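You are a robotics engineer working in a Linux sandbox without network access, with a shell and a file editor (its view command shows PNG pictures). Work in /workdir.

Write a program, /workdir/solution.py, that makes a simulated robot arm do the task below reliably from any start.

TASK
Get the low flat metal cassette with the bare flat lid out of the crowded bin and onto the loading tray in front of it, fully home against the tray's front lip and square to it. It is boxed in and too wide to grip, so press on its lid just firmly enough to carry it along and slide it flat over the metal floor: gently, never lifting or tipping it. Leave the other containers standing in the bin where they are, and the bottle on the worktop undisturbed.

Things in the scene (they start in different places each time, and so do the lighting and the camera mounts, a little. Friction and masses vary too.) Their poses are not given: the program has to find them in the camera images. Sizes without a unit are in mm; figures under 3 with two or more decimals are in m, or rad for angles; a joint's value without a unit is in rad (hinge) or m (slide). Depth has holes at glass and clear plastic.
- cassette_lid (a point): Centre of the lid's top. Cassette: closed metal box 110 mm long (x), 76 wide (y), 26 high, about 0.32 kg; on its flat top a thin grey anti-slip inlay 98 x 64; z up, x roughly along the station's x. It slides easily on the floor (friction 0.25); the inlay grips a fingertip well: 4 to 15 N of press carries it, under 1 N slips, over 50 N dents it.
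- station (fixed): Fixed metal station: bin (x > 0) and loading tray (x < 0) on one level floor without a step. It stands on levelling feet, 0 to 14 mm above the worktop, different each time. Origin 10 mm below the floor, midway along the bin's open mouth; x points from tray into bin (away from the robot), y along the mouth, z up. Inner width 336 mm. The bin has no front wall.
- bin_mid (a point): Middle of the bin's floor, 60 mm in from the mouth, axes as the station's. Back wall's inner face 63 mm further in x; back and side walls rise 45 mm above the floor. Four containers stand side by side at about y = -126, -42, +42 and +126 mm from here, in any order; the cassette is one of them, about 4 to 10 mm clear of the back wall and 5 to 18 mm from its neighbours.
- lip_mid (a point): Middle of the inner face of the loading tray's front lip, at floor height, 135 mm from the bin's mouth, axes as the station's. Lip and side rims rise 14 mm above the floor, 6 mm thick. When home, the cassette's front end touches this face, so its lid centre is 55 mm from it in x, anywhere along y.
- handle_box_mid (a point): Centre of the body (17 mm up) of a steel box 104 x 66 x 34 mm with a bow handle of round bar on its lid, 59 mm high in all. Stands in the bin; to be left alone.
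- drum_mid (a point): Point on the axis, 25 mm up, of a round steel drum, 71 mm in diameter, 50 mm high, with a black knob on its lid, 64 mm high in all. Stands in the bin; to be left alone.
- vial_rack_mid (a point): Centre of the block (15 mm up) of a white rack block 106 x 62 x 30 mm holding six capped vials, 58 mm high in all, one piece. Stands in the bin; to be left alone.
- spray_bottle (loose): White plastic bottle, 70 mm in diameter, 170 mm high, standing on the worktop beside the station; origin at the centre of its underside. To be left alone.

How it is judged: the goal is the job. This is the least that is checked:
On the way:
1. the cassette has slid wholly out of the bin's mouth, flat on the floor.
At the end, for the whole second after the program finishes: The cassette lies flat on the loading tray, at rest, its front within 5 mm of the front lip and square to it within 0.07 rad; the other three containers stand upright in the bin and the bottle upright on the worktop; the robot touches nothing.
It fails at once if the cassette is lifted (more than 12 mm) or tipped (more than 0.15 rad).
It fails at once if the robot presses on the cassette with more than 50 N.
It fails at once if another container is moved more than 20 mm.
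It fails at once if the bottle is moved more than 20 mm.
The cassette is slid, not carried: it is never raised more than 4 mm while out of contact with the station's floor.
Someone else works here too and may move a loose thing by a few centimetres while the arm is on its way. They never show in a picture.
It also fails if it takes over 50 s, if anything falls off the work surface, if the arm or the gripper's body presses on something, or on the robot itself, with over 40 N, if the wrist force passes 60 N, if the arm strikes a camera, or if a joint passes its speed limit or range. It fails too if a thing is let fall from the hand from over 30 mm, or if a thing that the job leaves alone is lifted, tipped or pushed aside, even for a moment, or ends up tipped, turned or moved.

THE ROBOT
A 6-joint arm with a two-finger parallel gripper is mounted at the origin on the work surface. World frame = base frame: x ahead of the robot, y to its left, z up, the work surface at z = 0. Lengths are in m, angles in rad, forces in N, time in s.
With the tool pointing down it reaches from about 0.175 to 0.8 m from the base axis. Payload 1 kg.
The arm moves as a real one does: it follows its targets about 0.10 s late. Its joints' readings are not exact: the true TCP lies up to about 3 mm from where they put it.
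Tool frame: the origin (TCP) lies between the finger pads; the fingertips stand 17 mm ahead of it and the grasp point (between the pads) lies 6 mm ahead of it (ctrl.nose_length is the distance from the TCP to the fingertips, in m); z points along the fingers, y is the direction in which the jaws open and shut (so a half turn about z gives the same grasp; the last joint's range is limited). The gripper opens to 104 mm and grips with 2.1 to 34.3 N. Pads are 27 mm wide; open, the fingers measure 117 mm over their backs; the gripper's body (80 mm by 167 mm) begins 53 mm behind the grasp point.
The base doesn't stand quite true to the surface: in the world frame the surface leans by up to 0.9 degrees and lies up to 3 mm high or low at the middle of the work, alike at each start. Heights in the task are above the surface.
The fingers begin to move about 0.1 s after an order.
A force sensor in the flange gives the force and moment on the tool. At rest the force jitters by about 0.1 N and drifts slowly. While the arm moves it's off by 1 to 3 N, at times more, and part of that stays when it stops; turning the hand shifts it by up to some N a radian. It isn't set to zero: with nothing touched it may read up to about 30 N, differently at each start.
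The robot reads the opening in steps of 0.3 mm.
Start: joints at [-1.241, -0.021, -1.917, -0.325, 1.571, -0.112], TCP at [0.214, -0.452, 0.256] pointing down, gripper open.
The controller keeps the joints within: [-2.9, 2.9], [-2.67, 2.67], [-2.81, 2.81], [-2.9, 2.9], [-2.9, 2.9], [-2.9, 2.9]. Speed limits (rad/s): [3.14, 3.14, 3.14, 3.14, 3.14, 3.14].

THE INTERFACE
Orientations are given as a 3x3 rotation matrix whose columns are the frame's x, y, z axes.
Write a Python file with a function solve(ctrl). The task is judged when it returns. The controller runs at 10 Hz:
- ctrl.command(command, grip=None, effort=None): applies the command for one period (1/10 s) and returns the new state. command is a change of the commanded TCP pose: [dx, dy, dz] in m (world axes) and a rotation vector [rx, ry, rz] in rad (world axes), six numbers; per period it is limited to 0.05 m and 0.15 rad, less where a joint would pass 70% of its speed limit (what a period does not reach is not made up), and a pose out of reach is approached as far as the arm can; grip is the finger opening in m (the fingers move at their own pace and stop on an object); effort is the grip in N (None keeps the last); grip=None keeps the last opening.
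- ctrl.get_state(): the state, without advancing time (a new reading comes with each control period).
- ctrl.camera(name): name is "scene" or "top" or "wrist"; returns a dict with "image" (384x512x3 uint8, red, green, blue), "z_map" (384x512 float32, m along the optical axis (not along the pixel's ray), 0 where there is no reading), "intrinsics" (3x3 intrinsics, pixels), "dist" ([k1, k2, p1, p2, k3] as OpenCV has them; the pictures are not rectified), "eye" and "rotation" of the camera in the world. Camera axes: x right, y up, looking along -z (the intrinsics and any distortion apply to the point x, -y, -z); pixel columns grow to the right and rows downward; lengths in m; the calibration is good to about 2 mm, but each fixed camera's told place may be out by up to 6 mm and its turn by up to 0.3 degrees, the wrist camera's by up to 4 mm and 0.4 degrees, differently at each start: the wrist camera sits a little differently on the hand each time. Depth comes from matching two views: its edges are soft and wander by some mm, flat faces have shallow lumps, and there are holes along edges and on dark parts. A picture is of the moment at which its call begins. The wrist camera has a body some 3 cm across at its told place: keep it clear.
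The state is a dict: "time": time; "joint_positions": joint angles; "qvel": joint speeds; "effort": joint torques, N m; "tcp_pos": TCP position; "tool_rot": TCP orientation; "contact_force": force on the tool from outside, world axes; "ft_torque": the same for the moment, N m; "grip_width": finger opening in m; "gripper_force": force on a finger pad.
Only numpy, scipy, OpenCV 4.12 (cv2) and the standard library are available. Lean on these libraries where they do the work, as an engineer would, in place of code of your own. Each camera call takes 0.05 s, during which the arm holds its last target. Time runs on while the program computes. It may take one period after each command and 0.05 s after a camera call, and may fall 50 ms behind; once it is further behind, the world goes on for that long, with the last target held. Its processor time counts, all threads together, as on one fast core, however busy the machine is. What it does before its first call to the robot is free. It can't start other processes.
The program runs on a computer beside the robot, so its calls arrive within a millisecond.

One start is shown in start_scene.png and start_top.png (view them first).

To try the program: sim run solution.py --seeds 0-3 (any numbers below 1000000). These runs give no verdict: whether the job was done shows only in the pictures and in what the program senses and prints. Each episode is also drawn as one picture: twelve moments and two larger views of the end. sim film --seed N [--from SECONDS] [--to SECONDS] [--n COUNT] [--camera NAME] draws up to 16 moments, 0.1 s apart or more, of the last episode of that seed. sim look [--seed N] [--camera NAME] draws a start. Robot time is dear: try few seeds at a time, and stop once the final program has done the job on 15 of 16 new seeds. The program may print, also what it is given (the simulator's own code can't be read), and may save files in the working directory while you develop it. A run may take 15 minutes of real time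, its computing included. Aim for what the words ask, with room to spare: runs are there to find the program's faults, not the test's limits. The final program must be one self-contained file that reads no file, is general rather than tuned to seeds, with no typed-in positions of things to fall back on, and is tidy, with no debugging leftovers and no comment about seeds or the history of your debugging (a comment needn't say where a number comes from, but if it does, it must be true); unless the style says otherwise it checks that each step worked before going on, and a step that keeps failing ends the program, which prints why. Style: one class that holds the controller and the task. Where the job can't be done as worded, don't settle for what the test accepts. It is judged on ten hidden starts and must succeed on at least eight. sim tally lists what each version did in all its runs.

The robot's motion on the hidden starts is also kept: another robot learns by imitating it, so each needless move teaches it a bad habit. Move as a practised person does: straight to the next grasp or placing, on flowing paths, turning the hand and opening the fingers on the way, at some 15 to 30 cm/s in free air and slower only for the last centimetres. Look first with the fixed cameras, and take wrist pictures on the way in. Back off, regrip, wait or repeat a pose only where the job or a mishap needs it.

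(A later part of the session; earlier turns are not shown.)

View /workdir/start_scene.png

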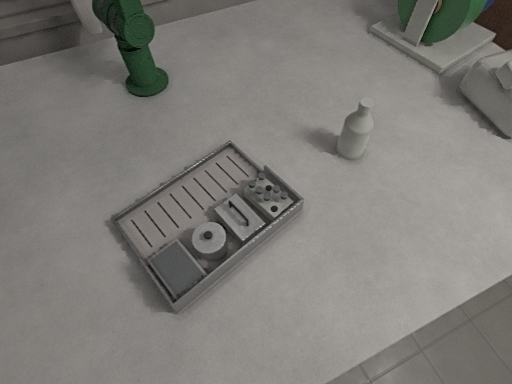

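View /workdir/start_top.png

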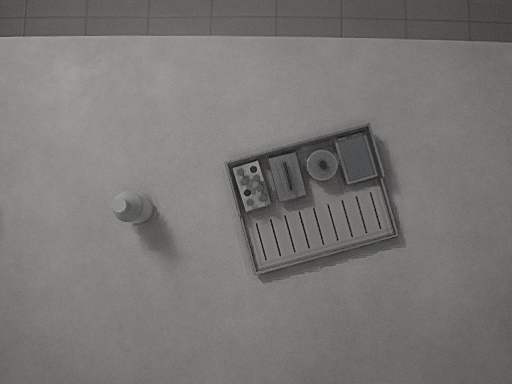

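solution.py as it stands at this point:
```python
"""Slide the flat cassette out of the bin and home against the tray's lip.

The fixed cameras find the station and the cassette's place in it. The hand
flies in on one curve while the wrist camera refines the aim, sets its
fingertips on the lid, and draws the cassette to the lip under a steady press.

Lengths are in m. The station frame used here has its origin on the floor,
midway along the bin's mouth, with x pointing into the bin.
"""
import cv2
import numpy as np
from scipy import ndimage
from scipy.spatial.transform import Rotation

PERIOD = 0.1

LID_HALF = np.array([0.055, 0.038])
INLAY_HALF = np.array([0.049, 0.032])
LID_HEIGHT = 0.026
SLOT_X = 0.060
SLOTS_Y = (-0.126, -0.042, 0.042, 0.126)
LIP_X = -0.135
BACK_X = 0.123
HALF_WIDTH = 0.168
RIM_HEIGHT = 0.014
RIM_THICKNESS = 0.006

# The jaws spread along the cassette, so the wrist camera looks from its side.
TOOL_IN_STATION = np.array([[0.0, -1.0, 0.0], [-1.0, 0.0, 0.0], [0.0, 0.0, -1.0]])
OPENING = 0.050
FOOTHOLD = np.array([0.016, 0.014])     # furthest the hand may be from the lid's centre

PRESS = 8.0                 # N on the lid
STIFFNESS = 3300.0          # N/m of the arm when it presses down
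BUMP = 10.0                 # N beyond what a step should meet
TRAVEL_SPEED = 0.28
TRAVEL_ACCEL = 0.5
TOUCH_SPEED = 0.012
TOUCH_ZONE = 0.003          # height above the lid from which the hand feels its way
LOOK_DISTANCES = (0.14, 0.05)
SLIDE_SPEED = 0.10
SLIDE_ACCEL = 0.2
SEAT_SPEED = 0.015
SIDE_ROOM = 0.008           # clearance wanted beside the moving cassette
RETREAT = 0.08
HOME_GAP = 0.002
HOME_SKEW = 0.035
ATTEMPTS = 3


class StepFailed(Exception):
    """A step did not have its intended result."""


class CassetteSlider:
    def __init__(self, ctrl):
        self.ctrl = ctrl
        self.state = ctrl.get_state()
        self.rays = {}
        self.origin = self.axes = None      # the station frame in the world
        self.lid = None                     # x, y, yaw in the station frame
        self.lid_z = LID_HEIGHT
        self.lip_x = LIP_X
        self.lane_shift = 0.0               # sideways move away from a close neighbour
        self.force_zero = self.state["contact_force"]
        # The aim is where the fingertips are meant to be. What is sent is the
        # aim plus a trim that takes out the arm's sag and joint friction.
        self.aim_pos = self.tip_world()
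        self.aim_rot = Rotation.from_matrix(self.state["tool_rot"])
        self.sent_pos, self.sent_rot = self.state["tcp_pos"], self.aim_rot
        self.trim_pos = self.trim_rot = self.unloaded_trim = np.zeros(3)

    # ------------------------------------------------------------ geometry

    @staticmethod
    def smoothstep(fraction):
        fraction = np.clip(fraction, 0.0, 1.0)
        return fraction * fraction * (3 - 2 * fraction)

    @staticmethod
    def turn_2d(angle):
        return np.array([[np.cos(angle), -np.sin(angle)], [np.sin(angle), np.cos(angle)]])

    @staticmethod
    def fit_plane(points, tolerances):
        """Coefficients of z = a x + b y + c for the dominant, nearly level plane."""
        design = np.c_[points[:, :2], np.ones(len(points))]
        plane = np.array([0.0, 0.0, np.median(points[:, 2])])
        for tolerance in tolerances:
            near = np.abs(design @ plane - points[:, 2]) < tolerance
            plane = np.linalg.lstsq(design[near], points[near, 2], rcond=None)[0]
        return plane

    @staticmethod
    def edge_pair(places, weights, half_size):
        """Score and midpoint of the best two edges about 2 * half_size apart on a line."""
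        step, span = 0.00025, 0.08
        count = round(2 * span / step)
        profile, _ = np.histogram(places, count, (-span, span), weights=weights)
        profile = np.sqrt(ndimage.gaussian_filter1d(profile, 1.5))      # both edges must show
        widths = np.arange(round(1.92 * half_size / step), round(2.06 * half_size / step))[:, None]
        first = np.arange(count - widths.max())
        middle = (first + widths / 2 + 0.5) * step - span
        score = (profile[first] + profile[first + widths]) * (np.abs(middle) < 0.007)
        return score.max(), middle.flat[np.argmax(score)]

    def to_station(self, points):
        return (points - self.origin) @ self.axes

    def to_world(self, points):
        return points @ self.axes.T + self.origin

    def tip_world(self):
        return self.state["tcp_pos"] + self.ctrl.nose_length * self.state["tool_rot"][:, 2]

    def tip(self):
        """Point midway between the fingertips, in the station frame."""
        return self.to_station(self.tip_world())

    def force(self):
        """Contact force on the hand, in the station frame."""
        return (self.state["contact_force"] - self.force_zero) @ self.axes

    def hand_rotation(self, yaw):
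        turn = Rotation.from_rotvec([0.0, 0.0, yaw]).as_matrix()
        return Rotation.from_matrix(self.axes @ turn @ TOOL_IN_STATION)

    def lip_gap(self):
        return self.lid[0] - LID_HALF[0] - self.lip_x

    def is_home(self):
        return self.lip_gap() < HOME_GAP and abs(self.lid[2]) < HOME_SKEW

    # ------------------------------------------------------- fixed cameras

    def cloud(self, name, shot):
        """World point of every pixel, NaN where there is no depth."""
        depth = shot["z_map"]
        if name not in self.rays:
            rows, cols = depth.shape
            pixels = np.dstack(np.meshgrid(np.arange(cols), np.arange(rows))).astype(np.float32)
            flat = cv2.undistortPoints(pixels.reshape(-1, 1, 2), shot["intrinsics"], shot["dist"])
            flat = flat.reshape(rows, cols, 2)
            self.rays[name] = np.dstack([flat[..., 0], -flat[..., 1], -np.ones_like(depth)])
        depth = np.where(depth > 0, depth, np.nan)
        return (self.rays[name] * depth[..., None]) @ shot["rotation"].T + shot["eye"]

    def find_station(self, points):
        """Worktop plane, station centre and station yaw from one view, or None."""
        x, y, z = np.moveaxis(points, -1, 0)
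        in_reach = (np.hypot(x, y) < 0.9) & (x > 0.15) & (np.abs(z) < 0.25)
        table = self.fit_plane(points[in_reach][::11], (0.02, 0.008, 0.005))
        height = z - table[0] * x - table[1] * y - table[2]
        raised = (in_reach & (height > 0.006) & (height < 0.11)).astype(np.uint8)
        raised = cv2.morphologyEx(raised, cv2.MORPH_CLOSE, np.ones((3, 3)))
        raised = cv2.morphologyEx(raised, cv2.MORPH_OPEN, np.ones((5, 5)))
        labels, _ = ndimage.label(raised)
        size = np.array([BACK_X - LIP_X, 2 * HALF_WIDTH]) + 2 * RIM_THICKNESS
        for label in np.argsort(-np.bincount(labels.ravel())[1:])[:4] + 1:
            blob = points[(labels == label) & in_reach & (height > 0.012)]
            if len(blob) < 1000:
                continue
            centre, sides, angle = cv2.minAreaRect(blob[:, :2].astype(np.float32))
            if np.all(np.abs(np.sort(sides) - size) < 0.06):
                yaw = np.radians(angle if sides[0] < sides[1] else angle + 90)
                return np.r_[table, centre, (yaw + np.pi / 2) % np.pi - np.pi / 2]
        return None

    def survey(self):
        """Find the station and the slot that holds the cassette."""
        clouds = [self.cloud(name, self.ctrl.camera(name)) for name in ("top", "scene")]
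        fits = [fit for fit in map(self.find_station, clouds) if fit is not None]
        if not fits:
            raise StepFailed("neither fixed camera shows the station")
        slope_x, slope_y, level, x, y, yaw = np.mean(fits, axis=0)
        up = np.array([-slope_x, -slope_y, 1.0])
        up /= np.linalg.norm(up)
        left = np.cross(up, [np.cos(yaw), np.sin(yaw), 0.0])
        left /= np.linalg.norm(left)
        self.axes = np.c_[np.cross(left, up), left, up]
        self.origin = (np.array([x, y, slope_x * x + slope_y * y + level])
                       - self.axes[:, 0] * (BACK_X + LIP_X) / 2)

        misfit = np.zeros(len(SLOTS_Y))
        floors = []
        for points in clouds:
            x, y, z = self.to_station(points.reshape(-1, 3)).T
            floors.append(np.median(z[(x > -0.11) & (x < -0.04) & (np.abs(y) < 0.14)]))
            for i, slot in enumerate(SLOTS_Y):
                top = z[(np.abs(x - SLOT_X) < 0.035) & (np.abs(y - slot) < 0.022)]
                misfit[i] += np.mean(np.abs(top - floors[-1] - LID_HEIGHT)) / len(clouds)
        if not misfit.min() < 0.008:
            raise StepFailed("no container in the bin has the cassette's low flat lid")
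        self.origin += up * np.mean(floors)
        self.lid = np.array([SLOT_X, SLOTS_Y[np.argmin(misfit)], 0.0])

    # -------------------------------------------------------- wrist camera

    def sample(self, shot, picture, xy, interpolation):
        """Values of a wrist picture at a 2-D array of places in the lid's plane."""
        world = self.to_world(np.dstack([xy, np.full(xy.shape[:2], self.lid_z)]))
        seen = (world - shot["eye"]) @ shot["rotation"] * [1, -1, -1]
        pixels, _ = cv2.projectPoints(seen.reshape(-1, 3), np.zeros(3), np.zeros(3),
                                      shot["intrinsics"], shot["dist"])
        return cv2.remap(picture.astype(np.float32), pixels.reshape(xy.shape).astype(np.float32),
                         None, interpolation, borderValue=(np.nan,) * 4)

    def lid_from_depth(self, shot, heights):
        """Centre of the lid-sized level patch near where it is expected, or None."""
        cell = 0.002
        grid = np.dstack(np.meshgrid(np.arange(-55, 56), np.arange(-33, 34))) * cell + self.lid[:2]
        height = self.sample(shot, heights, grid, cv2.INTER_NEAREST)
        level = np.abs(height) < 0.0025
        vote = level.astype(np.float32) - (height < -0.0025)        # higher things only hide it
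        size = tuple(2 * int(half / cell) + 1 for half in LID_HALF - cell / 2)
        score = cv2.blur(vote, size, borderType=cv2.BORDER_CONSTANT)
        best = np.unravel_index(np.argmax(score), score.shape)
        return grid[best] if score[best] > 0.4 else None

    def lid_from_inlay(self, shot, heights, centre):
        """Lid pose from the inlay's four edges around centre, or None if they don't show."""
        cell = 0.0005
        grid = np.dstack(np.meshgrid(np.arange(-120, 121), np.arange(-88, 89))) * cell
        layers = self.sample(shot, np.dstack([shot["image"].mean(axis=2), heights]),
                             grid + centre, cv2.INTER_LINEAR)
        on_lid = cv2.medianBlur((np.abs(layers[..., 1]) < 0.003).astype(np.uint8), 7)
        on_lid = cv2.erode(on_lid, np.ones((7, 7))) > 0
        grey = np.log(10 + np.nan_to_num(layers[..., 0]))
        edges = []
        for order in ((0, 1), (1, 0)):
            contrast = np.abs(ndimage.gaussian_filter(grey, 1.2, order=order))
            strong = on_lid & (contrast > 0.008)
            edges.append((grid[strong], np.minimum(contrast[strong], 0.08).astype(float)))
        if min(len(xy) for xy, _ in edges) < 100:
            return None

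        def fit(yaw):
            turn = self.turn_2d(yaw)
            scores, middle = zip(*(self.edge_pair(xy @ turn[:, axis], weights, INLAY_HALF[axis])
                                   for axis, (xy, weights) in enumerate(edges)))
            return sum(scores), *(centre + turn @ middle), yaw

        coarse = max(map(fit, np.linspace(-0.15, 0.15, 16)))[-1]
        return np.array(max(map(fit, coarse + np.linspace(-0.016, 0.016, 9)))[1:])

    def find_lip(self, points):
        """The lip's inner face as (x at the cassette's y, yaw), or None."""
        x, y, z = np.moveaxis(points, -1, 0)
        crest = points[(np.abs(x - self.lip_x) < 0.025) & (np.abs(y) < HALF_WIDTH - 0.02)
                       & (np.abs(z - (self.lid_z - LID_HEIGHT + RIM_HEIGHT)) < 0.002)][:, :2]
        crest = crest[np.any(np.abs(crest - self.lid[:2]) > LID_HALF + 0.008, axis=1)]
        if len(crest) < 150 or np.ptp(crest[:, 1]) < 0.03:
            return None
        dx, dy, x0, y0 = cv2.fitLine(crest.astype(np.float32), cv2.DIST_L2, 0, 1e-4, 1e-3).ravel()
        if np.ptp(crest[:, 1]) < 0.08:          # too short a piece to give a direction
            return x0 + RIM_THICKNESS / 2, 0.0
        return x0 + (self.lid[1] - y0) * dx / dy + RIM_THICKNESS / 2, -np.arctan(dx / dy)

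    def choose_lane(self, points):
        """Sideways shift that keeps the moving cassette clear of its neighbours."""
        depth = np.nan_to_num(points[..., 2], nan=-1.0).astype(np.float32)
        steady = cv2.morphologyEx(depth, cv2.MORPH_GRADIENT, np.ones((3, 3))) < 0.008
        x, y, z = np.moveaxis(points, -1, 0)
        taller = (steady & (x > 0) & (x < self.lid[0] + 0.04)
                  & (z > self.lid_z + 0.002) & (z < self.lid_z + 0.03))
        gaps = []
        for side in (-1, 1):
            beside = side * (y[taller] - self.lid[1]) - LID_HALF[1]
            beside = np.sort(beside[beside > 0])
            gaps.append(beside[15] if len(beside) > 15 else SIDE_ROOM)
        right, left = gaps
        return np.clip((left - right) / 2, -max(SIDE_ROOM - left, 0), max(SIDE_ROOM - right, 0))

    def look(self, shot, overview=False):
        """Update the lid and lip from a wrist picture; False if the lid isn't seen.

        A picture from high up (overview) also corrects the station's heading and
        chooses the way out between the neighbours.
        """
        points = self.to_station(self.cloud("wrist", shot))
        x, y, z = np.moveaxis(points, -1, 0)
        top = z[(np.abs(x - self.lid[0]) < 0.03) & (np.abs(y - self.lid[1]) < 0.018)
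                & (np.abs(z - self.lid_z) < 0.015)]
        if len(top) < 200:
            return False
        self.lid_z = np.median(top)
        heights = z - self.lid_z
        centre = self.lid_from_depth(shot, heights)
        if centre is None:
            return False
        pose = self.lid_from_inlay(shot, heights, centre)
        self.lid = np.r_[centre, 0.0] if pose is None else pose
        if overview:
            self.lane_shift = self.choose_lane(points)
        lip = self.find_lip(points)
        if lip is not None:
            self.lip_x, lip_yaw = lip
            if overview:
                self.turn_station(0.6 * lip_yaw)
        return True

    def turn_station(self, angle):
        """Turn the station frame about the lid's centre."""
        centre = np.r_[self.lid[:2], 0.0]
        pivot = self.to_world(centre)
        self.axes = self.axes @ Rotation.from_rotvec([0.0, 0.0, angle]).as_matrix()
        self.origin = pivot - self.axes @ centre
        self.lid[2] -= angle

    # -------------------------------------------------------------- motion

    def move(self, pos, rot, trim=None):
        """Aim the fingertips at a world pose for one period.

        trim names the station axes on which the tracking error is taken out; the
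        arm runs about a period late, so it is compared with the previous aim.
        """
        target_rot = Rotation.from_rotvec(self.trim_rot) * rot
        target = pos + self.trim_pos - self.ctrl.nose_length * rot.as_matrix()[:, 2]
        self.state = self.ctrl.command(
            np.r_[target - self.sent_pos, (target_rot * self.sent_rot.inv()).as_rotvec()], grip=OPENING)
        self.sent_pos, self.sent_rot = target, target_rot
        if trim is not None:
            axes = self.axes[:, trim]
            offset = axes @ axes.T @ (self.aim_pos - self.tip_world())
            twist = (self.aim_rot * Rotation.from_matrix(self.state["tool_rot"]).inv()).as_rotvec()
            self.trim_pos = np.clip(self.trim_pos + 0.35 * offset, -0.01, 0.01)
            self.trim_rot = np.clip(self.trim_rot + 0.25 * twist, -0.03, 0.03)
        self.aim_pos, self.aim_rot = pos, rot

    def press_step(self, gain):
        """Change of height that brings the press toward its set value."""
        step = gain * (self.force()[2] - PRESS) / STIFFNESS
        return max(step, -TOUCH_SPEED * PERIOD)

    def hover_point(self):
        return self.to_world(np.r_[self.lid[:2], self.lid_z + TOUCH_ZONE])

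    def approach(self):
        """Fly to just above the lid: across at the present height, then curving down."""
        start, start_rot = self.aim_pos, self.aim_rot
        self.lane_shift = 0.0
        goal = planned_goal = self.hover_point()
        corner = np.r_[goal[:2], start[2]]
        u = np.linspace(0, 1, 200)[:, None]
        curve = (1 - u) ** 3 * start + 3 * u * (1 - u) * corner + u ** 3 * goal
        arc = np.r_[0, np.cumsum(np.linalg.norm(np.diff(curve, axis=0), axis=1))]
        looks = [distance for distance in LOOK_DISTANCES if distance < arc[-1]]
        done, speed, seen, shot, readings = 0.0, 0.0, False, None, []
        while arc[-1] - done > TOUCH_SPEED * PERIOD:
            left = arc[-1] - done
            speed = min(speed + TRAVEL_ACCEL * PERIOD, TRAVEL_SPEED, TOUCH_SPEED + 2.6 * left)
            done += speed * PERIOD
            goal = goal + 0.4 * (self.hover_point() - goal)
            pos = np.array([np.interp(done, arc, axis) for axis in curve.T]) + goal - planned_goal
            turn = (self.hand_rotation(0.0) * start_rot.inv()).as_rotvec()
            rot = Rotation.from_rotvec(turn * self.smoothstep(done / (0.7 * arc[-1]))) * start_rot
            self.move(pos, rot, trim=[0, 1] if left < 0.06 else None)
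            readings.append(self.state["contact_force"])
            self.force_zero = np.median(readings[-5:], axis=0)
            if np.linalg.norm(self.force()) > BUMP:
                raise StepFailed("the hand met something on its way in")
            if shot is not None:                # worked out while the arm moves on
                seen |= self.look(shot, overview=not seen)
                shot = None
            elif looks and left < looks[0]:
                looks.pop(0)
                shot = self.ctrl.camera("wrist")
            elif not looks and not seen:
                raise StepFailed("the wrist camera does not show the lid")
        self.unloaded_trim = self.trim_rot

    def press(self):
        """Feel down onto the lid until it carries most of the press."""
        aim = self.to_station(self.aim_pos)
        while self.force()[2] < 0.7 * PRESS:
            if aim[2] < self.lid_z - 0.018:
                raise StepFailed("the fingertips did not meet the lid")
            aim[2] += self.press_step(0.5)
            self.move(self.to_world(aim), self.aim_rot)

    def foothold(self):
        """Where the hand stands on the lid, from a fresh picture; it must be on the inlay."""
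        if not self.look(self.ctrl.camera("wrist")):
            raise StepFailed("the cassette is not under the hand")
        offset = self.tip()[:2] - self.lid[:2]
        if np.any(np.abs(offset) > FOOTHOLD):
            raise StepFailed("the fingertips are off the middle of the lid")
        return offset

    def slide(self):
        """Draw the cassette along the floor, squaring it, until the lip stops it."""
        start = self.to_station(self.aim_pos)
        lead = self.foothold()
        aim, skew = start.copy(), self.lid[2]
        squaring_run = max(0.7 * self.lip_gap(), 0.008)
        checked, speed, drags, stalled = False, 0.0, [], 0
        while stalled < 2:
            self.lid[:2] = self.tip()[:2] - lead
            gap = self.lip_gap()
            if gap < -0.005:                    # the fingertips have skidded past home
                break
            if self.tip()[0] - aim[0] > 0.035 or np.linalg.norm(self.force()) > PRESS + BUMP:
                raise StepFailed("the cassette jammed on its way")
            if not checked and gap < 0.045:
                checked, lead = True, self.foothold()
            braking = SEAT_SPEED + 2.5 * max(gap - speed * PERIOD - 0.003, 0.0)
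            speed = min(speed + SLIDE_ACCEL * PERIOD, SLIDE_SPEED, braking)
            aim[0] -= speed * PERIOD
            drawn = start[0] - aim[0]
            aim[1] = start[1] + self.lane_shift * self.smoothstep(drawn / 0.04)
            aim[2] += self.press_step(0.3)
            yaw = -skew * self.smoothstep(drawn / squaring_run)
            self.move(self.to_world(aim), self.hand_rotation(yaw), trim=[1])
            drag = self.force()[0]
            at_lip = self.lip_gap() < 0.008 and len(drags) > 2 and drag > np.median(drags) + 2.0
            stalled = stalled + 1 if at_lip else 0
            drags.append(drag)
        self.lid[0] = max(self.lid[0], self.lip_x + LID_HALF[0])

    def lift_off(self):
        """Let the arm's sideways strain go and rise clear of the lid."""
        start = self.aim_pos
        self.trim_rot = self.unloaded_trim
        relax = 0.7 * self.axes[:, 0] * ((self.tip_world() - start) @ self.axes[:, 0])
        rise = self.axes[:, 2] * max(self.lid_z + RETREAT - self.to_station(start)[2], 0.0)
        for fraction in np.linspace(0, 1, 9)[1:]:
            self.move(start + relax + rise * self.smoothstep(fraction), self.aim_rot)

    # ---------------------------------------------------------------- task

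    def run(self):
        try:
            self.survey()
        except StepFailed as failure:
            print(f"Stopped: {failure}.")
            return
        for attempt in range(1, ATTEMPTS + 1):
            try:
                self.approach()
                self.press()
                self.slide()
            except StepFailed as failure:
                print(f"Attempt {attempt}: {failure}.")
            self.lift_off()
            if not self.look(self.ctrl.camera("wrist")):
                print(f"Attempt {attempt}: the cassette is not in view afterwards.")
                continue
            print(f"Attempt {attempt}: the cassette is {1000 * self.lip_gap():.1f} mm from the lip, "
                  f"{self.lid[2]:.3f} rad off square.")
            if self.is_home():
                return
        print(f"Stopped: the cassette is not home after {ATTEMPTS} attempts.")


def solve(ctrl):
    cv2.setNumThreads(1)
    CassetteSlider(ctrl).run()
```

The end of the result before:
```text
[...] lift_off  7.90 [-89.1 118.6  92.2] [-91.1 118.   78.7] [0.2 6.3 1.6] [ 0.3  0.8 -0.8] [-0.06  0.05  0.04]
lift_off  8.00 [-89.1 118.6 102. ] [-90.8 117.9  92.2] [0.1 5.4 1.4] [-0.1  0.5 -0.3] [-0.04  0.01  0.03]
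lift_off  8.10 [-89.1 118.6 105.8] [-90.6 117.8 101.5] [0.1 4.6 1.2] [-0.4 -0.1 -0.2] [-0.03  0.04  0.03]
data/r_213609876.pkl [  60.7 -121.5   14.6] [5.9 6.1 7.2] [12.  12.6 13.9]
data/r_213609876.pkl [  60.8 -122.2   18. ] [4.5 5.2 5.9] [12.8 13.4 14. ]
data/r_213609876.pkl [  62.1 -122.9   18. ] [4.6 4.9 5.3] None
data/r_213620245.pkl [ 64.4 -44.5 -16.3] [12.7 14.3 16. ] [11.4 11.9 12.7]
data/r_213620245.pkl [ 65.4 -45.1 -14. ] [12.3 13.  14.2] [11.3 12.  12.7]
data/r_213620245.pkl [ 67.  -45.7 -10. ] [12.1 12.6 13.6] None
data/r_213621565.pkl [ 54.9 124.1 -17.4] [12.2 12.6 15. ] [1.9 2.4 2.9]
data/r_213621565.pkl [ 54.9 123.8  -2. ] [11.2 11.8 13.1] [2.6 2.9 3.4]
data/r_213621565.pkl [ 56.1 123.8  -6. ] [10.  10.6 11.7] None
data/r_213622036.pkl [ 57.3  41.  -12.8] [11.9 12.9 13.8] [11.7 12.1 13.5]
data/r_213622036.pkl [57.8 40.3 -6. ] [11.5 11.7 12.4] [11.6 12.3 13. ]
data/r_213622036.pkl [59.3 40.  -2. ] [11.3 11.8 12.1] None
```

```bash
cd /workdir; python3 - <<'E'
s=open('solution.py').read()
def rep(a,b):
    global s
    assert s.count(a)==1,a; s=s.replace(a,b)
rep("SIDE_ROOM = 0.008           # clearance wanted beside the moving cassette\n","SIDE_ROOM = 0.006           # clearance wanted beside the moving cassette\nMAX_SHIFT = 0.003           # furthest it is moved sideways to get that\n")
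rep("""        return np.clip((left - right) / 2, -max(SIDE_ROOM - left, 0), max(SIDE_ROOM - right, 0))
""","""        wanted = np.clip(SIDE_ROOM - np.array(gaps), 0.0, MAX_SHIFT)
        return np.clip((left - right) / 2, -wanted[1], wanted[0])
""")
open('solution.py','w').write(s)
E
sed -n '1,270p' solution.py; sim run solution.py --seeds 100-107
```

```text
"""Slide the flat cassette out of the bin and home against the tray's lip.

The fixed cameras find the station and the cassette's place in it. The hand
flies in on one curve while the wrist camera refines the aim, sets its
fingertips on the lid, and draws the cassette to the lip under a steady press.

Lengths are in m. The station frame used here has its origin on the floor,
midway along the bin's mouth, with x pointing into the bin.
"""
import cv2
import numpy as np
from scipy import ndimage
from scipy.spatial.transform import Rotation

PERIOD = 0.1

LID_HALF = np.array([0.055, 0.038])
INLAY_HALF = np.array([0.049, 0.032])
LID_HEIGHT = 0.026
SLOT_X = 0.060
SLOTS_Y = (-0.126, -0.042, 0.042, 0.126)
LIP_X = -0.135
BACK_X = 0.123
HALF_WIDTH = 0.168
RIM_HEIGHT = 0.014
RIM_THICKNESS = 0.006

# The jaws spread along the cassette, so the wrist camera looks from its side.
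TOOL_IN_STATION = np.array([[0.0, -1.0, 0.0], [-1.0, 0.0, 0.0], [0.0, 0.0, -1.0]])
OPENING = 0.050
FOOTHOLD = np.array([0.016, 0.014])     # furthest the hand may be from the lid's centre

PRESS = 8.0                 # N on the lid
STIFFNESS = 3300.0          # N/m of the arm when it presses down
BUMP = 10.0                 # N beyond what a step should meet
TRAVEL_SPEED = 0.28
TRAVEL_ACCEL = 0.5
TOUCH_SPEED = 0.012
TOUCH_ZONE = 0.003          # height above the lid from which the hand feels its way
LOOK_DISTANCES = (0.14, 0.05)
SLIDE_SPEED = 0.10
SLIDE_ACCEL = 0.2
SEAT_SPEED = 0.015
SIDE_ROOM = 0.006           # clearance wanted beside the moving cassette
MAX_SHIFT = 0.003           # furthest it is moved sideways to get that
RETREAT = 0.08
HOME_GAP = 0.002
HOME_SKEW = 0.035
ATTEMPTS = 3


class StepFailed(Exception):
    """A step did not have its intended result."""


class CassetteSlider:
    def __init__(self, ctrl):
        self.ctrl = ctrl
        self.state = ctrl.get_state()
        self.rays = {}
        self.origin = self.axes = None      # the station frame in the world
        self.lid = None                     # x, y, yaw in the station frame
        self.lid_z = LID_HEIGHT
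        self.lip_x = LIP_X
        self.lane_shift = 0.0               # sideways move away from a close neighbour
        self.force_zero = self.state["contact_force"]
        # The aim is where the fingertips are meant to be. What is sent is the
        # aim plus a trim that takes out the arm's sag and joint friction.
        self.aim_pos = self.tip_world()
        self.aim_rot = Rotation.from_matrix(self.state["tool_rot"])
        self.sent_pos, self.sent_rot = self.state["tcp_pos"], self.aim_rot
        self.trim_pos = self.trim_rot = self.unloaded_trim = np.zeros(3)

    # ------------------------------------------------------------ geometry

    @staticmethod
    def smoothstep(fraction):
        fraction = np.clip(fraction, 0.0, 1.0)
        return fraction * fraction * (3 - 2 * fraction)

    @staticmethod
    def turn_2d(angle):
        return np.array([[np.cos(angle), -np.sin(angle)], [np.sin(angle), np.cos(angle)]])

    @staticmethod
    def fit_plane(points, tolerances):
        """Coefficients of z = a x + b y + c for the dominant, nearly level plane."""
        design = np.c_[points[:, :2], np.ones(len(points))]
        plane = np.array([0.0, 0.0, np.median(points[:, 2])])
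        for tolerance in tolerances:
            near = np.abs(design @ plane - points[:, 2]) < tolerance
            plane = np.linalg.lstsq(design[near], points[near, 2], rcond=None)[0]
        return plane

    @staticmethod
    def edge_pair(places, weights, half_size):
        """Score and midpoint of the best two edges about 2 * half_size apart on a line."""
        step, span = 0.00025, 0.08
        count = round(2 * span / step)
        profile, _ = np.histogram(places, count, (-span, span), weights=weights)
        profile = np.sqrt(ndimage.gaussian_filter1d(profile, 1.5))      # both edges must show
        widths = np.arange(round(1.92 * half_size / step), round(2.06 * half_size / step))[:, None]
        first = np.arange(count - widths.max())
        middle = (first + widths / 2 + 0.5) * step - span
        score = (profile[first] + profile[first + widths]) * (np.abs(middle) < 0.007)
        return score.max(), middle.flat[np.argmax(score)]

    def to_station(self, points):
        return (points - self.origin) @ self.axes

    def to_world(self, points):
        return points @ self.axes.T + self.origin

    def tip_world(self):
        return self.state["tcp_pos"] + self.ctrl.nose_length * self.state["tool_rot"][:, 2]

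    def tip(self):
        """Point midway between the fingertips, in the station frame."""
        return self.to_station(self.tip_world())

    def force(self):
        """Contact force on the hand, in the station frame."""
        return (self.state["contact_force"] - self.force_zero) @ self.axes

    def hand_rotation(self, yaw):
        turn = Rotation.from_rotvec([0.0, 0.0, yaw]).as_matrix()
        return Rotation.from_matrix(self.axes @ turn @ TOOL_IN_STATION)

    def lip_gap(self):
        return self.lid[0] - LID_HALF[0] - self.lip_x

    def is_home(self):
        return self.lip_gap() < HOME_GAP and abs(self.lid[2]) < HOME_SKEW

    # ------------------------------------------------------- fixed cameras

    def cloud(self, name, shot):
        """World point of every pixel, NaN where there is no depth."""
        depth = shot["z_map"]
        if name not in self.rays:
            rows, cols = depth.shape
            pixels = np.dstack(np.meshgrid(np.arange(cols), np.arange(rows))).astype(np.float32)
            flat = cv2.undistortPoints(pixels.reshape(-1, 1, 2), shot["intrinsics"], shot["dist"])
            flat = flat.reshape(rows, cols, 2)
            self.rays[name] = np.dstack([flat[..., 0], -flat[..., 1], -np.ones_like(depth)])
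        depth = np.where(depth > 0, depth, np.nan)
        return (self.rays[name] * depth[..., None]) @ shot["rotation"].T + shot["eye"]

    def find_station(self, points):
        """Worktop plane, station centre and station yaw from one view, or None."""
        x, y, z = np.moveaxis(points, -1, 0)
        in_reach = (np.hypot(x, y) < 0.9) & (x > 0.15) & (np.abs(z) < 0.25)
        table = self.fit_plane(points[in_reach][::11], (0.02, 0.008, 0.005))
        height = z - table[0] * x - table[1] * y - table[2]
        raised = (in_reach & (height > 0.006) & (height < 0.11)).astype(np.uint8)
        raised = cv2.morphologyEx(raised, cv2.MORPH_CLOSE, np.ones((3, 3)))
        raised = cv2.morphologyEx(raised, cv2.MORPH_OPEN, np.ones((5, 5)))
        labels, _ = ndimage.label(raised)
        size = np.array([BACK_X - LIP_X, 2 * HALF_WIDTH]) + 2 * RIM_THICKNESS
        for label in np.argsort(-np.bincount(labels.ravel())[1:])[:4] + 1:
            blob = points[(labels == label) & in_reach & (height > 0.012)]
            if len(blob) < 1000:
                continue
            centre, sides, angle = cv2.minAreaRect(blob[:, :2].astype(np.float32))
            if np.all(np.abs(np.sort(sides) - size) < 0.06):
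                yaw = np.radians(angle if sides[0] < sides[1] else angle + 90)
                return np.r_[table, centre, (yaw + np.pi / 2) % np.pi - np.pi / 2]
        return None

    def survey(self):
        """Find the station and the slot that holds the cassette."""
        clouds = [self.cloud(name, self.ctrl.camera(name)) for name in ("top", "scene")]
        fits = [fit for fit in map(self.find_station, clouds) if fit is not None]
        if not fits:
            raise StepFailed("neither fixed camera shows the station")
        slope_x, slope_y, level, x, y, yaw = np.mean(fits, axis=0)
        up = np.array([-slope_x, -slope_y, 1.0])
        up /= np.linalg.norm(up)
        left = np.cross(up, [np.cos(yaw), np.sin(yaw), 0.0])
        left /= np.linalg.norm(left)
        self.axes = np.c_[np.cross(left, up), left, up]
        self.origin = (np.array([x, y, slope_x * x + slope_y * y + level])
                       - self.axes[:, 0] * (BACK_X + LIP_X) / 2)

        misfit = np.zeros(len(SLOTS_Y))
        floors = []
        for points in clouds:
            x, y, z = self.to_station(points.reshape(-1, 3)).T
            floors.append(np.median(z[(x > -0.11) & (x < -0.04) & (np.abs(y) < 0.14)]))
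            for i, slot in enumerate(SLOTS_Y):
                top = z[(np.abs(x - SLOT_X) < 0.035) & (np.abs(y - slot) < 0.022)]
                misfit[i] += np.mean(np.abs(top - floors[-1] - LID_HEIGHT)) / len(clouds)
        if not misfit.min() < 0.008:
            raise StepFailed("no container in the bin has the cassette's low flat lid")
        self.origin += up * np.mean(floors)
        self.lid = np.array([SLOT_X, SLOTS_Y[np.argmin(misfit)], 0.0])

    # -------------------------------------------------------- wrist camera

    def sample(self, shot, picture, xy, interpolation):
        """Values of a wrist picture at a 2-D array of places in the lid's plane."""
        world = self.to_world(np.dstack([xy, np.full(xy.shape[:2], self.lid_z)]))
        seen = (world - shot["eye"]) @ shot["rotation"] * [1, -1, -1]
        pixels, _ = cv2.projectPoints(seen.reshape(-1, 3), np.zeros(3), np.zeros(3),
                                      shot["intrinsics"], shot["dist"])
        return cv2.remap(picture.astype(np.float32), pixels.reshape(xy.shape).astype(np.float32),
                         None, interpolation, borderValue=(np.nan,) * 4)

    def lid_from_depth(self, shot, heights):
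        """Centre of the lid-sized level patch near where it is expected, or None."""
        cell = 0.002
        grid = np.dstack(np.meshgrid(np.arange(-55, 56), np.arange(-33, 34))) * cell + self.lid[:2]
        height = self.sample(shot, heights, grid, cv2.INTER_NEAREST)
        level = np.abs(height) < 0.0025
        vote = level.astype(np.float32) - (height < -0.0025)        # higher things only hide it
        size = tuple(2 * int(half / cell) + 1 for half in LID_HALF - cell / 2)
        score = cv2.blur(vote, size, borderType=cv2.BORDER_CONSTANT)
        best = np.unravel_index(np.argmax(score), score.shape)
        return grid[best] if score[best] > 0.4 else None

    def lid_from_inlay(self, shot, heights, centre):
        """Lid pose from the inlay's four edges around centre, or None if they don't show."""
        cell = 0.0005
        grid = np.dstack(np.meshgrid(np.arange(-120, 121), np.arange(-88, 89))) * cell
        layers = self.sample(shot, np.dstack([shot["image"].mean(axis=2), heights]),
                             grid + centre, cv2.INTER_LINEAR)
        on_lid = cv2.medianBlur((np.abs(layers[..., 1]) < 0.003).astype(np.uint8), 7)
        on_lid = cv2.erode(on_lid, np.ones((7, 7))) > 0
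        grey = np.log(10 + np.nan_to_num(layers[..., 0]))
        edges = []
        for order in ((0, 1), (1, 0)):
            contrast = np.abs(ndimage.gaussian_filter(grey, 1.2, order=order))
            strong = on_lid & (contrast > 0.008)
            edges.append((grid[strong], np.minimum(contrast[strong], 0.08).astype(float)))
        if min(len(xy) for xy, _ in edges) < 100:
            return None

        def fit(yaw):
            turn = self.turn_2d(yaw)
            scores, middle = zip(*(self.edge_pair(xy @ turn[:, axis], weights, INLAY_HALF[axis])
                                   for axis, (xy, weights) in enumerate(edges)))
            return sum(scores), *(centre + turn @ middle), yaw

        coarse = max(map(fit, np.linspace(-0.15, 0.15, 16)))[-1]
        return np.array(max(map(fit, coarse + np.linspace(-0.016, 0.016, 9)))[1:])

    def find_lip(self, points):
        """The lip's inner face as (x at the cassette's y, yaw), or None."""
        x, y, z = np.moveaxis(points, -1, 0)
        crest = points[(np.abs(x - self.lip_x) < 0.025) & (np.abs(y) < HALF_WIDTH - 0.02)
                       & (np.abs(z - (self.lid_z - LID_HEIGHT + RIM_HEIGHT)) < 0.002)][:, :2]
        crest = crest[np.any(np.abs(crest - self.lid[:2]) > LID_HALF + 0.008, axis=1)]
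        if len(crest) < 150 or np.ptp(crest[:, 1]) < 0.03:
            return None
        dx, dy, x0, y0 = cv2.fitLine(crest.astype(np.float32), cv2.DIST_L2, 0, 1e-4, 1e-3).ravel()
        if np.ptp(crest[:, 1]) < 0.08:          # too short a piece to give a direction
            return x0 + RIM_THICKNESS / 2, 0.0
        return x0 + (self.lid[1] - y0) * dx / dy + RIM_THICKNESS / 2, -np.arctan(dx / dy)

    def choose_lane(self, points):
        """Sideways shift that keeps the moving cassette clear of its neighbours."""
        depth = np.nan_to_num(points[..., 2], nan=-1.0).astype(np.float32)
        steady = cv2.morphologyEx(depth, cv2.MORPH_GRADIENT, np.ones((3, 3))) < 0.008
        x, y, z = np.moveaxis(points, -1, 0)
        taller = (steady & (x > 0) & (x < self.lid[0] + 0.04)
                  & (z > self.lid_z + 0.002) & (z < self.lid_z + 0.03))
        gaps = []
        for side in (-1, 1):
            beside = side * (y[taller] - self.lid[1]) - LID_HALF[1]
            beside = np.sort(beside[beside > 0])
seed 100: ran (9.25 s)
  peaks (forces smoothed over 0.04 s; joint_speed as a share of its limit): {'wrist_N': 8.73, 'joint_speed': 0.37}
  printed:
    Attempt 1: the cassette is -1.1 mm from the lip, 0.002 rad off square.
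seed 101: ran (9.25 s)
  peaks (forces smoothed over 0.04 s; joint_speed as a share of its limit): {'wrist_N': 8.69, 'joint_speed': 0.29}
  printed:
    Attempt 1: the cassette is -0.9 mm from the lip, 0.002 rad off square.
seed 102: ran (9.05 s)
  peaks (forces smoothed over 0.04 s; joint_speed as a share of its limit): {'wrist_N': 8.57, 'joint_speed': 0.34}
  printed:
    Attempt 1: the cassette is -0.1 mm from the lip, -0.002 rad off square.
seed 103: ran (9.35 s)
  peaks (forces smoothed over 0.04 s; joint_speed as a share of its limit): {'wrist_N': 8.79, 'joint_speed': 0.27}
  printed:
    Attempt 1: the cassette is -0.7 mm from the lip, -0.002 rad off square.
seed 104: ran (9.25 s)
  peaks (forces smoothed over 0.04 s; joint_speed as a share of its limit): {'wrist_N': 8.54, 'joint_speed': 0.37}
  printed:
    Attempt 1: the cassette is -1.4 mm from the lip, 0.002 rad off square.
seed 105: ran (9.35 s)
  peaks (forces smoothed over 0.04 s; joint_speed as a share of its limit): {'wrist_N': 9.16, 'joint_speed': 0.31}
  printed:
    Attempt 1: the cassette is -1.0 mm from the lip, 0.006 rad off square.
seed 106: ran (9.55 s)
  peaks (forces smoothed over 0.04 s; joint_speed as a share of its limit): {'wrist_N': 8.7, 'joint_speed': 0.31}
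  printed:
    Attempt 1: the cassette is -0.2 mm from the lip, -0.002 rad off square.
seed 107: ran (9.15 s)
  peaks (forces smoothed over 0.04 s; joint_speed as a share of its limit): {'wrist_N': 8.62, 'joint_speed': 0.27}
  printed:
    Attempt 1: the cassette is -0.9 mm from the lip, 0.002 rad off square.
seed 100 drawn, picture: /workdir/pics/film_25_100.png
seed 101 drawn, picture: /workdir/pics/film_25_101.png
seed 102 drawn, picture: /workdir/pics/film_25_102.png
seed 103 drawn, picture: /workdir/pics/film_25_103.png
seed 104 drawn, picture: /workdir/pics/film_25_104.png
seed 105 drawn, picture: /workdir/pics/film_25_105.png
seed 106 drawn, picture: /workdir/pics/film_25_106.png
seed 107 drawn, picture: /workdir/pics/film_25_107.png
8 run
```

```bash
cd /workdir; sim run solution.py --seeds 108-115 | grep -v drawn; python3 - <<'E'
import cv2,glob,numpy as np
for name,seeds in(('e1.png',range(100,108)),('e2.png',range(108,116))):
    t=[]
    for s in seeds:
        im=cv2.imread(glob.glob('pics/film_*_%d.png'%s)[0])
        a=im[:225,:300].astype(int); b=im[450:675,900:].astype(int)
        d=np.clip(128+3*(b-a),0,255).astype(np.uint8)
        t.append(np.hstack([cv2.resize(d[40:215,40:270],(480,360)),cv2.resize(im[675:,:600],(480,360))]))
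    cv2.imwrite(name,np.vstack([np.hstack(t[i:i+2]) for i in range(0,8,2)]))
E
sim tally
```

View /workdir/e1.png

View /workdir/e2.png

```text
seed 108: ran (8.55 s)
  peaks (forces smoothed over 0.04 s; joint_speed as a share of its limit): {'wrist_N': 8.53, 'joint_speed': 0.34}
  printed:
    Attempt 1: the cassette is -0.9 mm from the lip, 0.010 rad off square.
seed 109: ran (9.35 s)
  peaks (forces smoothed over 0.04 s; joint_speed as a share of its limit): {'wrist_N': 8.8, 'joint_speed': 0.33}
  printed:
    Attempt 1: the cassette is -0.7 mm from the lip, -0.002 rad off square.
seed 110: ran (9.35 s)
  peaks (forces smoothed over 0.04 s; joint_speed as a share of its limit): {'wrist_N': 8.75, 'joint_speed': 0.31}
  printed:
    Attempt 1: the cassette is -1.0 mm from the lip, 0.006 rad off square.
seed 111: ran (8.75 s)
  peaks (forces smoothed over 0.04 s; joint_speed as a share of its limit): {'wrist_N': 8.44, 'joint_speed': 0.28}
  printed:
    Attempt 1: the cassette is -1.0 mm from the lip, 0.002 rad off square.
seed 112: ran (8.75 s)
  peaks (forces smoothed over 0.04 s; joint_speed as a share of its limit): {'wrist_N': 8.69, 'joint_speed': 0.41}
  printed:
    Attempt 1: the cassette is -2.0 mm from the lip, 0.002 rad off square.
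seed 113: ran (9.35 s)
  peaks (forces smoothed over 0.04 s; joint_speed as a share of its limit): {'wrist_N': 9.09, 'joint_speed': 0.3}
  printed:
    Attempt 1: the cassette is -0.4 mm from the lip, 0.006 rad off square.
seed 114: ran (9.15 s)
  peaks (forces smoothed over 0.04 s; joint_speed as a share of its limit): {'wrist_N': 8.63, 'joint_speed': 0.28}
  printed:
    Attempt 1: the cassette is -1.1 mm from the lip, 0.006 rad off square.
seed 115: ran (8.65 s)
  peaks (forces smoothed over 0.04 s; joint_speed as a share of its limit): {'wrist_N': 8.89, 'joint_speed': 0.26}
  printed:
    Attempt 1: the cassette is -2.0 mm from the lip, -0.002 rad off square.
8 run
version 1, probe.py: 6 runs, on seeds 0-5; peak wrist force 0 N, highest fall 0 mm, largest shift of a thing to be left alone 0 mm
version 2, probe2.py: 1 runs, on seeds 1; peak wrist force 8 N, highest fall 0 mm, largest shift of a thing to be left alone 0 mm
version 3, dev.py: 2 runs, on seeds 0,2; peak wrist force 9 N, highest fall 0 mm, largest shift of a thing to be left alone 0 mm
version 4, dev.py: 4 runs, on seeds 2-5; peak wrist force 9 N, highest fall 0 mm, largest shift of a thing to be left alone 0 mm
version 5, dev_retry.py: 1 runs, on seeds 6; peak wrist force 9 N, highest fall 0 mm, largest shift of a thing to be left alone 0 mm
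version 6, dev.py: 3 runs, on seeds 7-9; peak wrist force 9 N, highest fall 0 mm, largest shift of a thing to be left alone 0 mm
version 7, solution.py as it stands: 16 runs, on seeds 100-115; peak wrist force 9 N, highest fall 0 mm, largest shift of a thing to be left alone 0 mm
```

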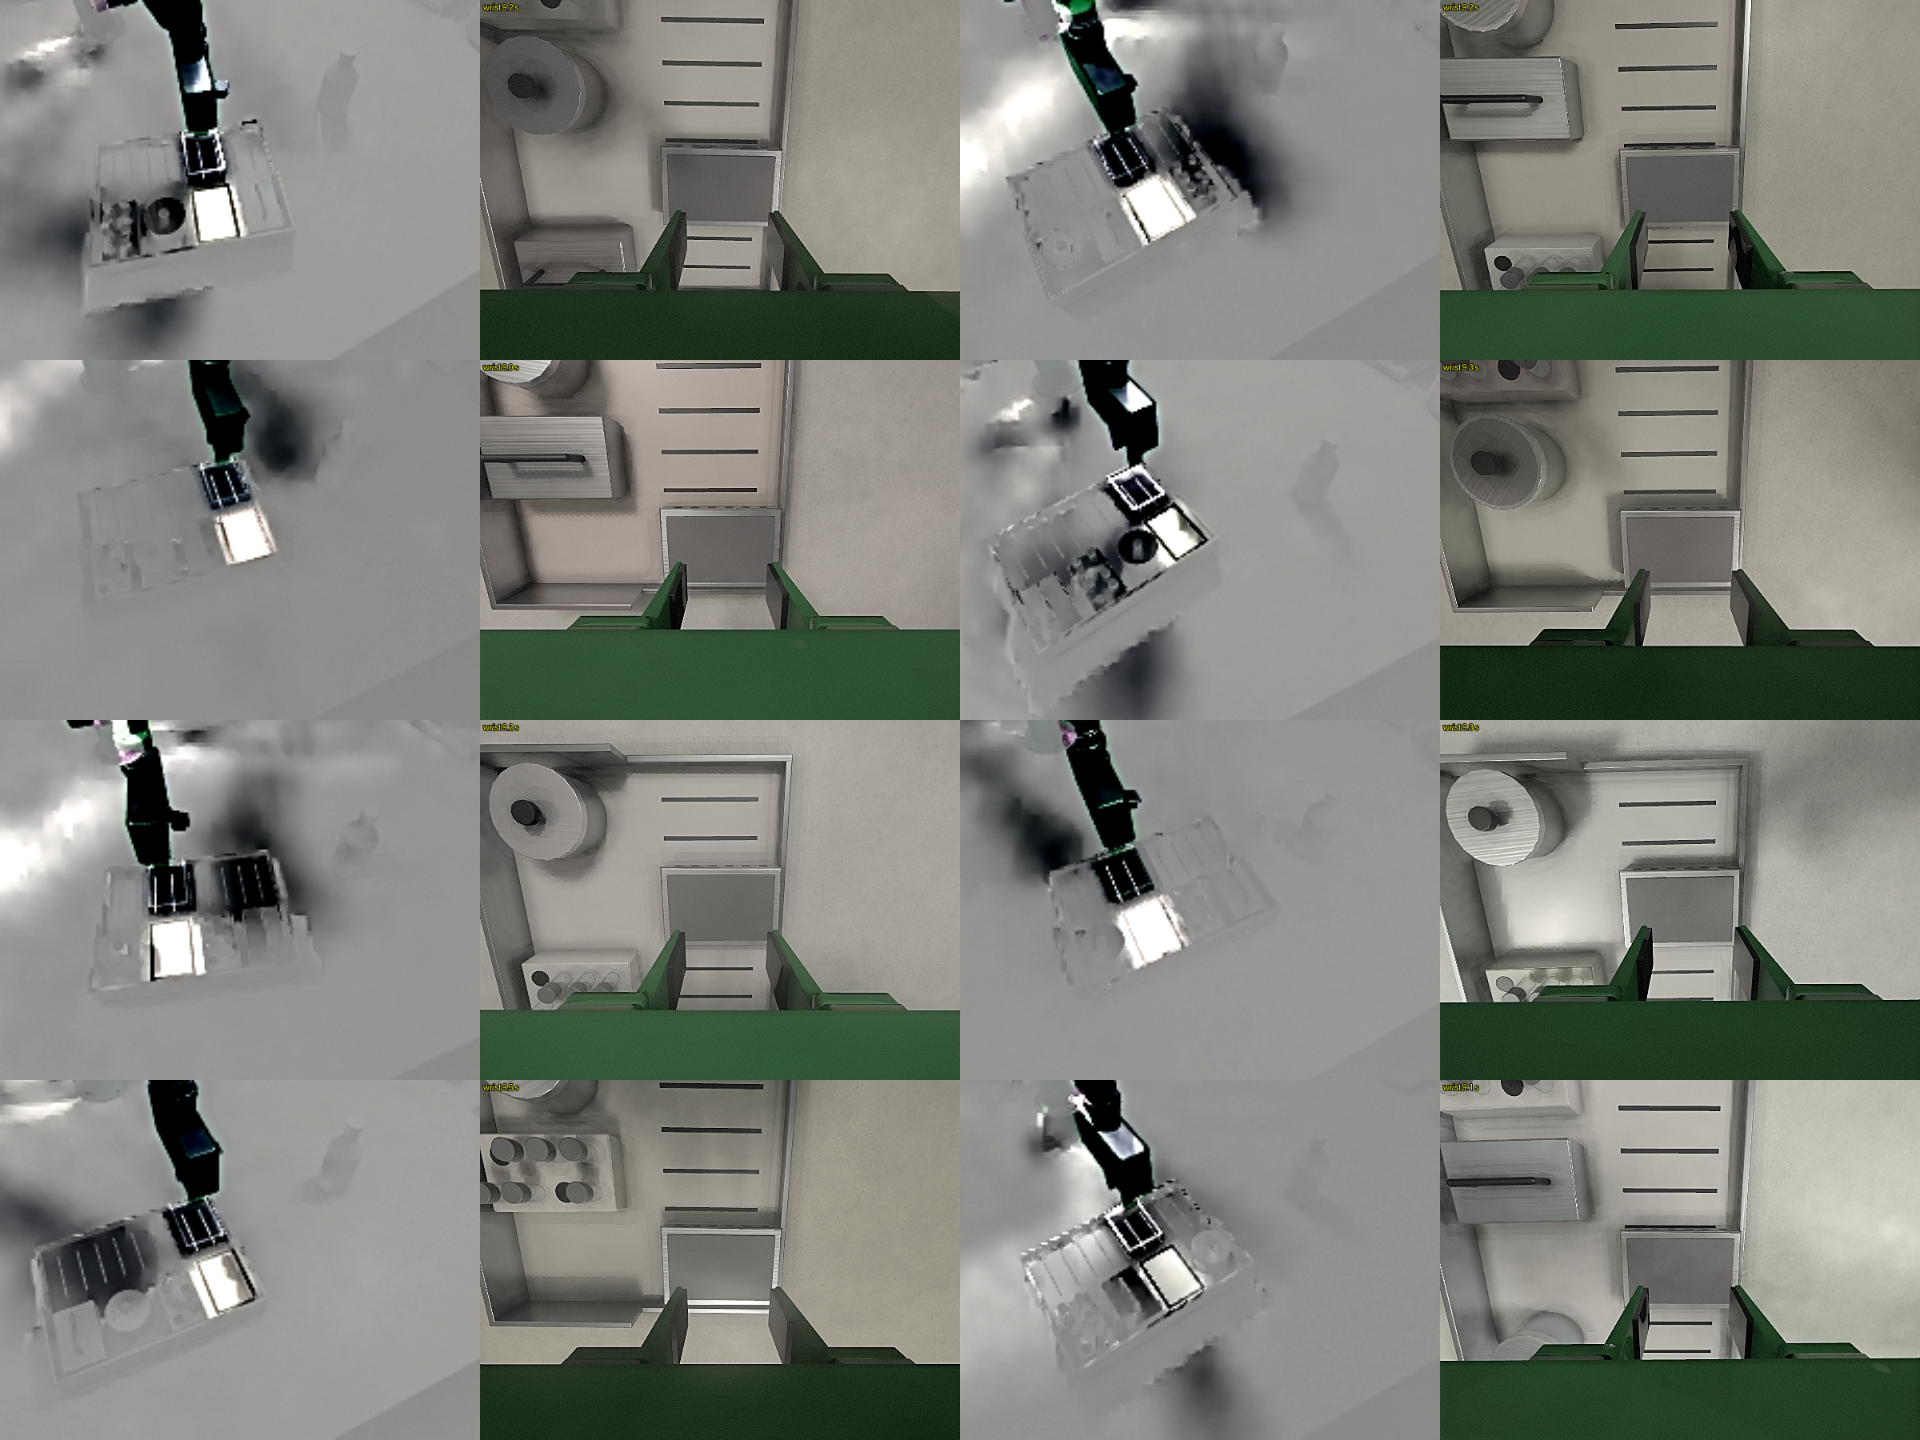

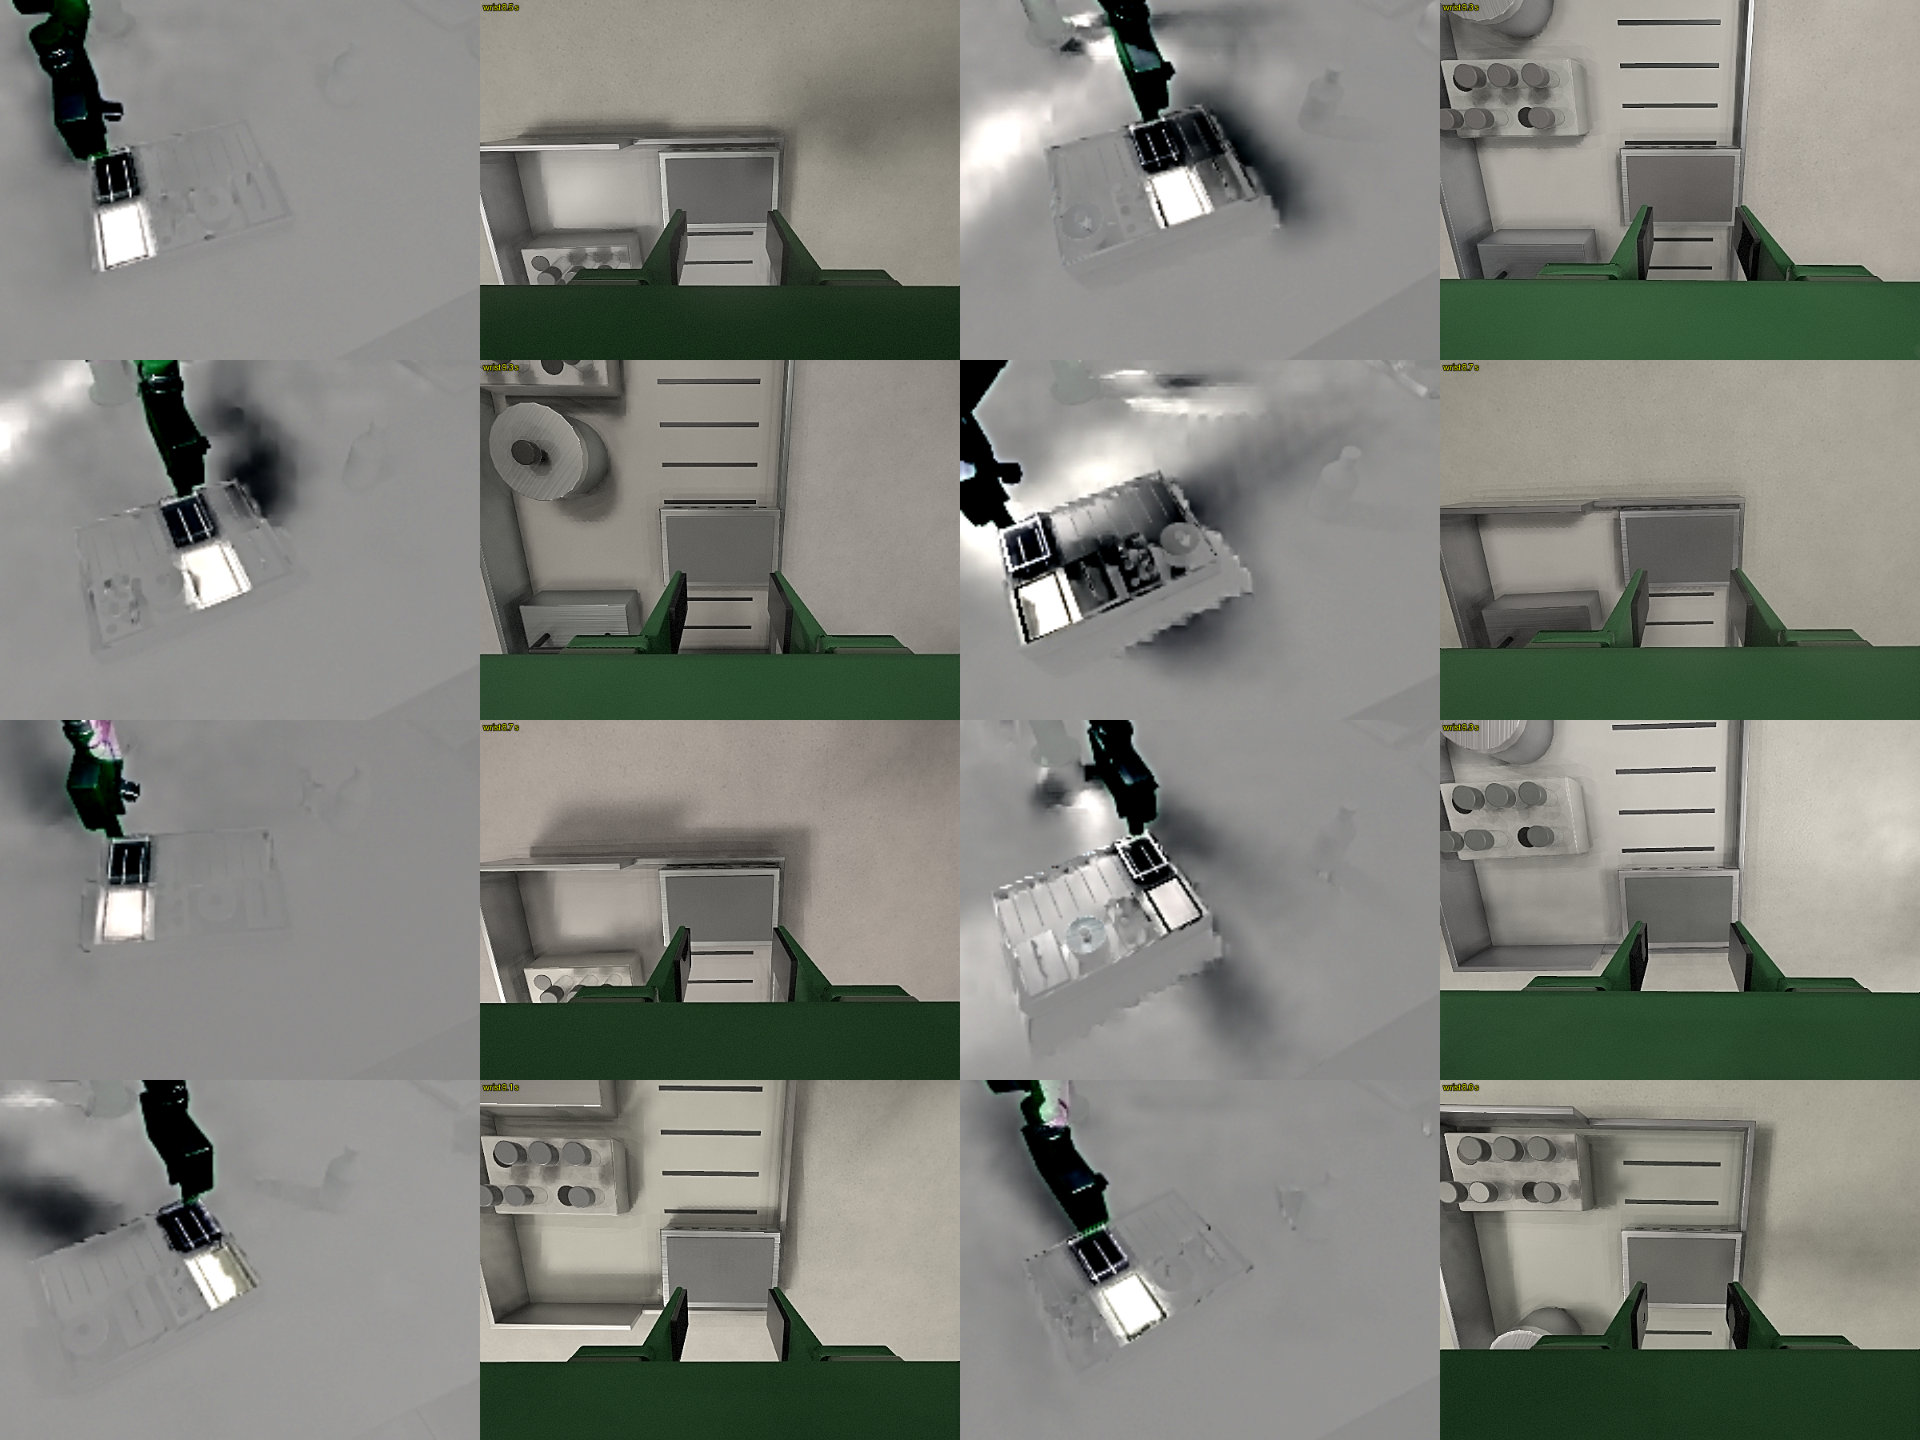

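```bash
cd /workdir; rm -rf data __pycache__ probe*.py t[1-5].py ed*.py dev*.py viz.py diff.py showlog.py tail.txt body.txt a.png b.png d.png w.png e1.png e2.png; ls
```

```text
pics
solution.py
start_scene.png
start_top.png
```

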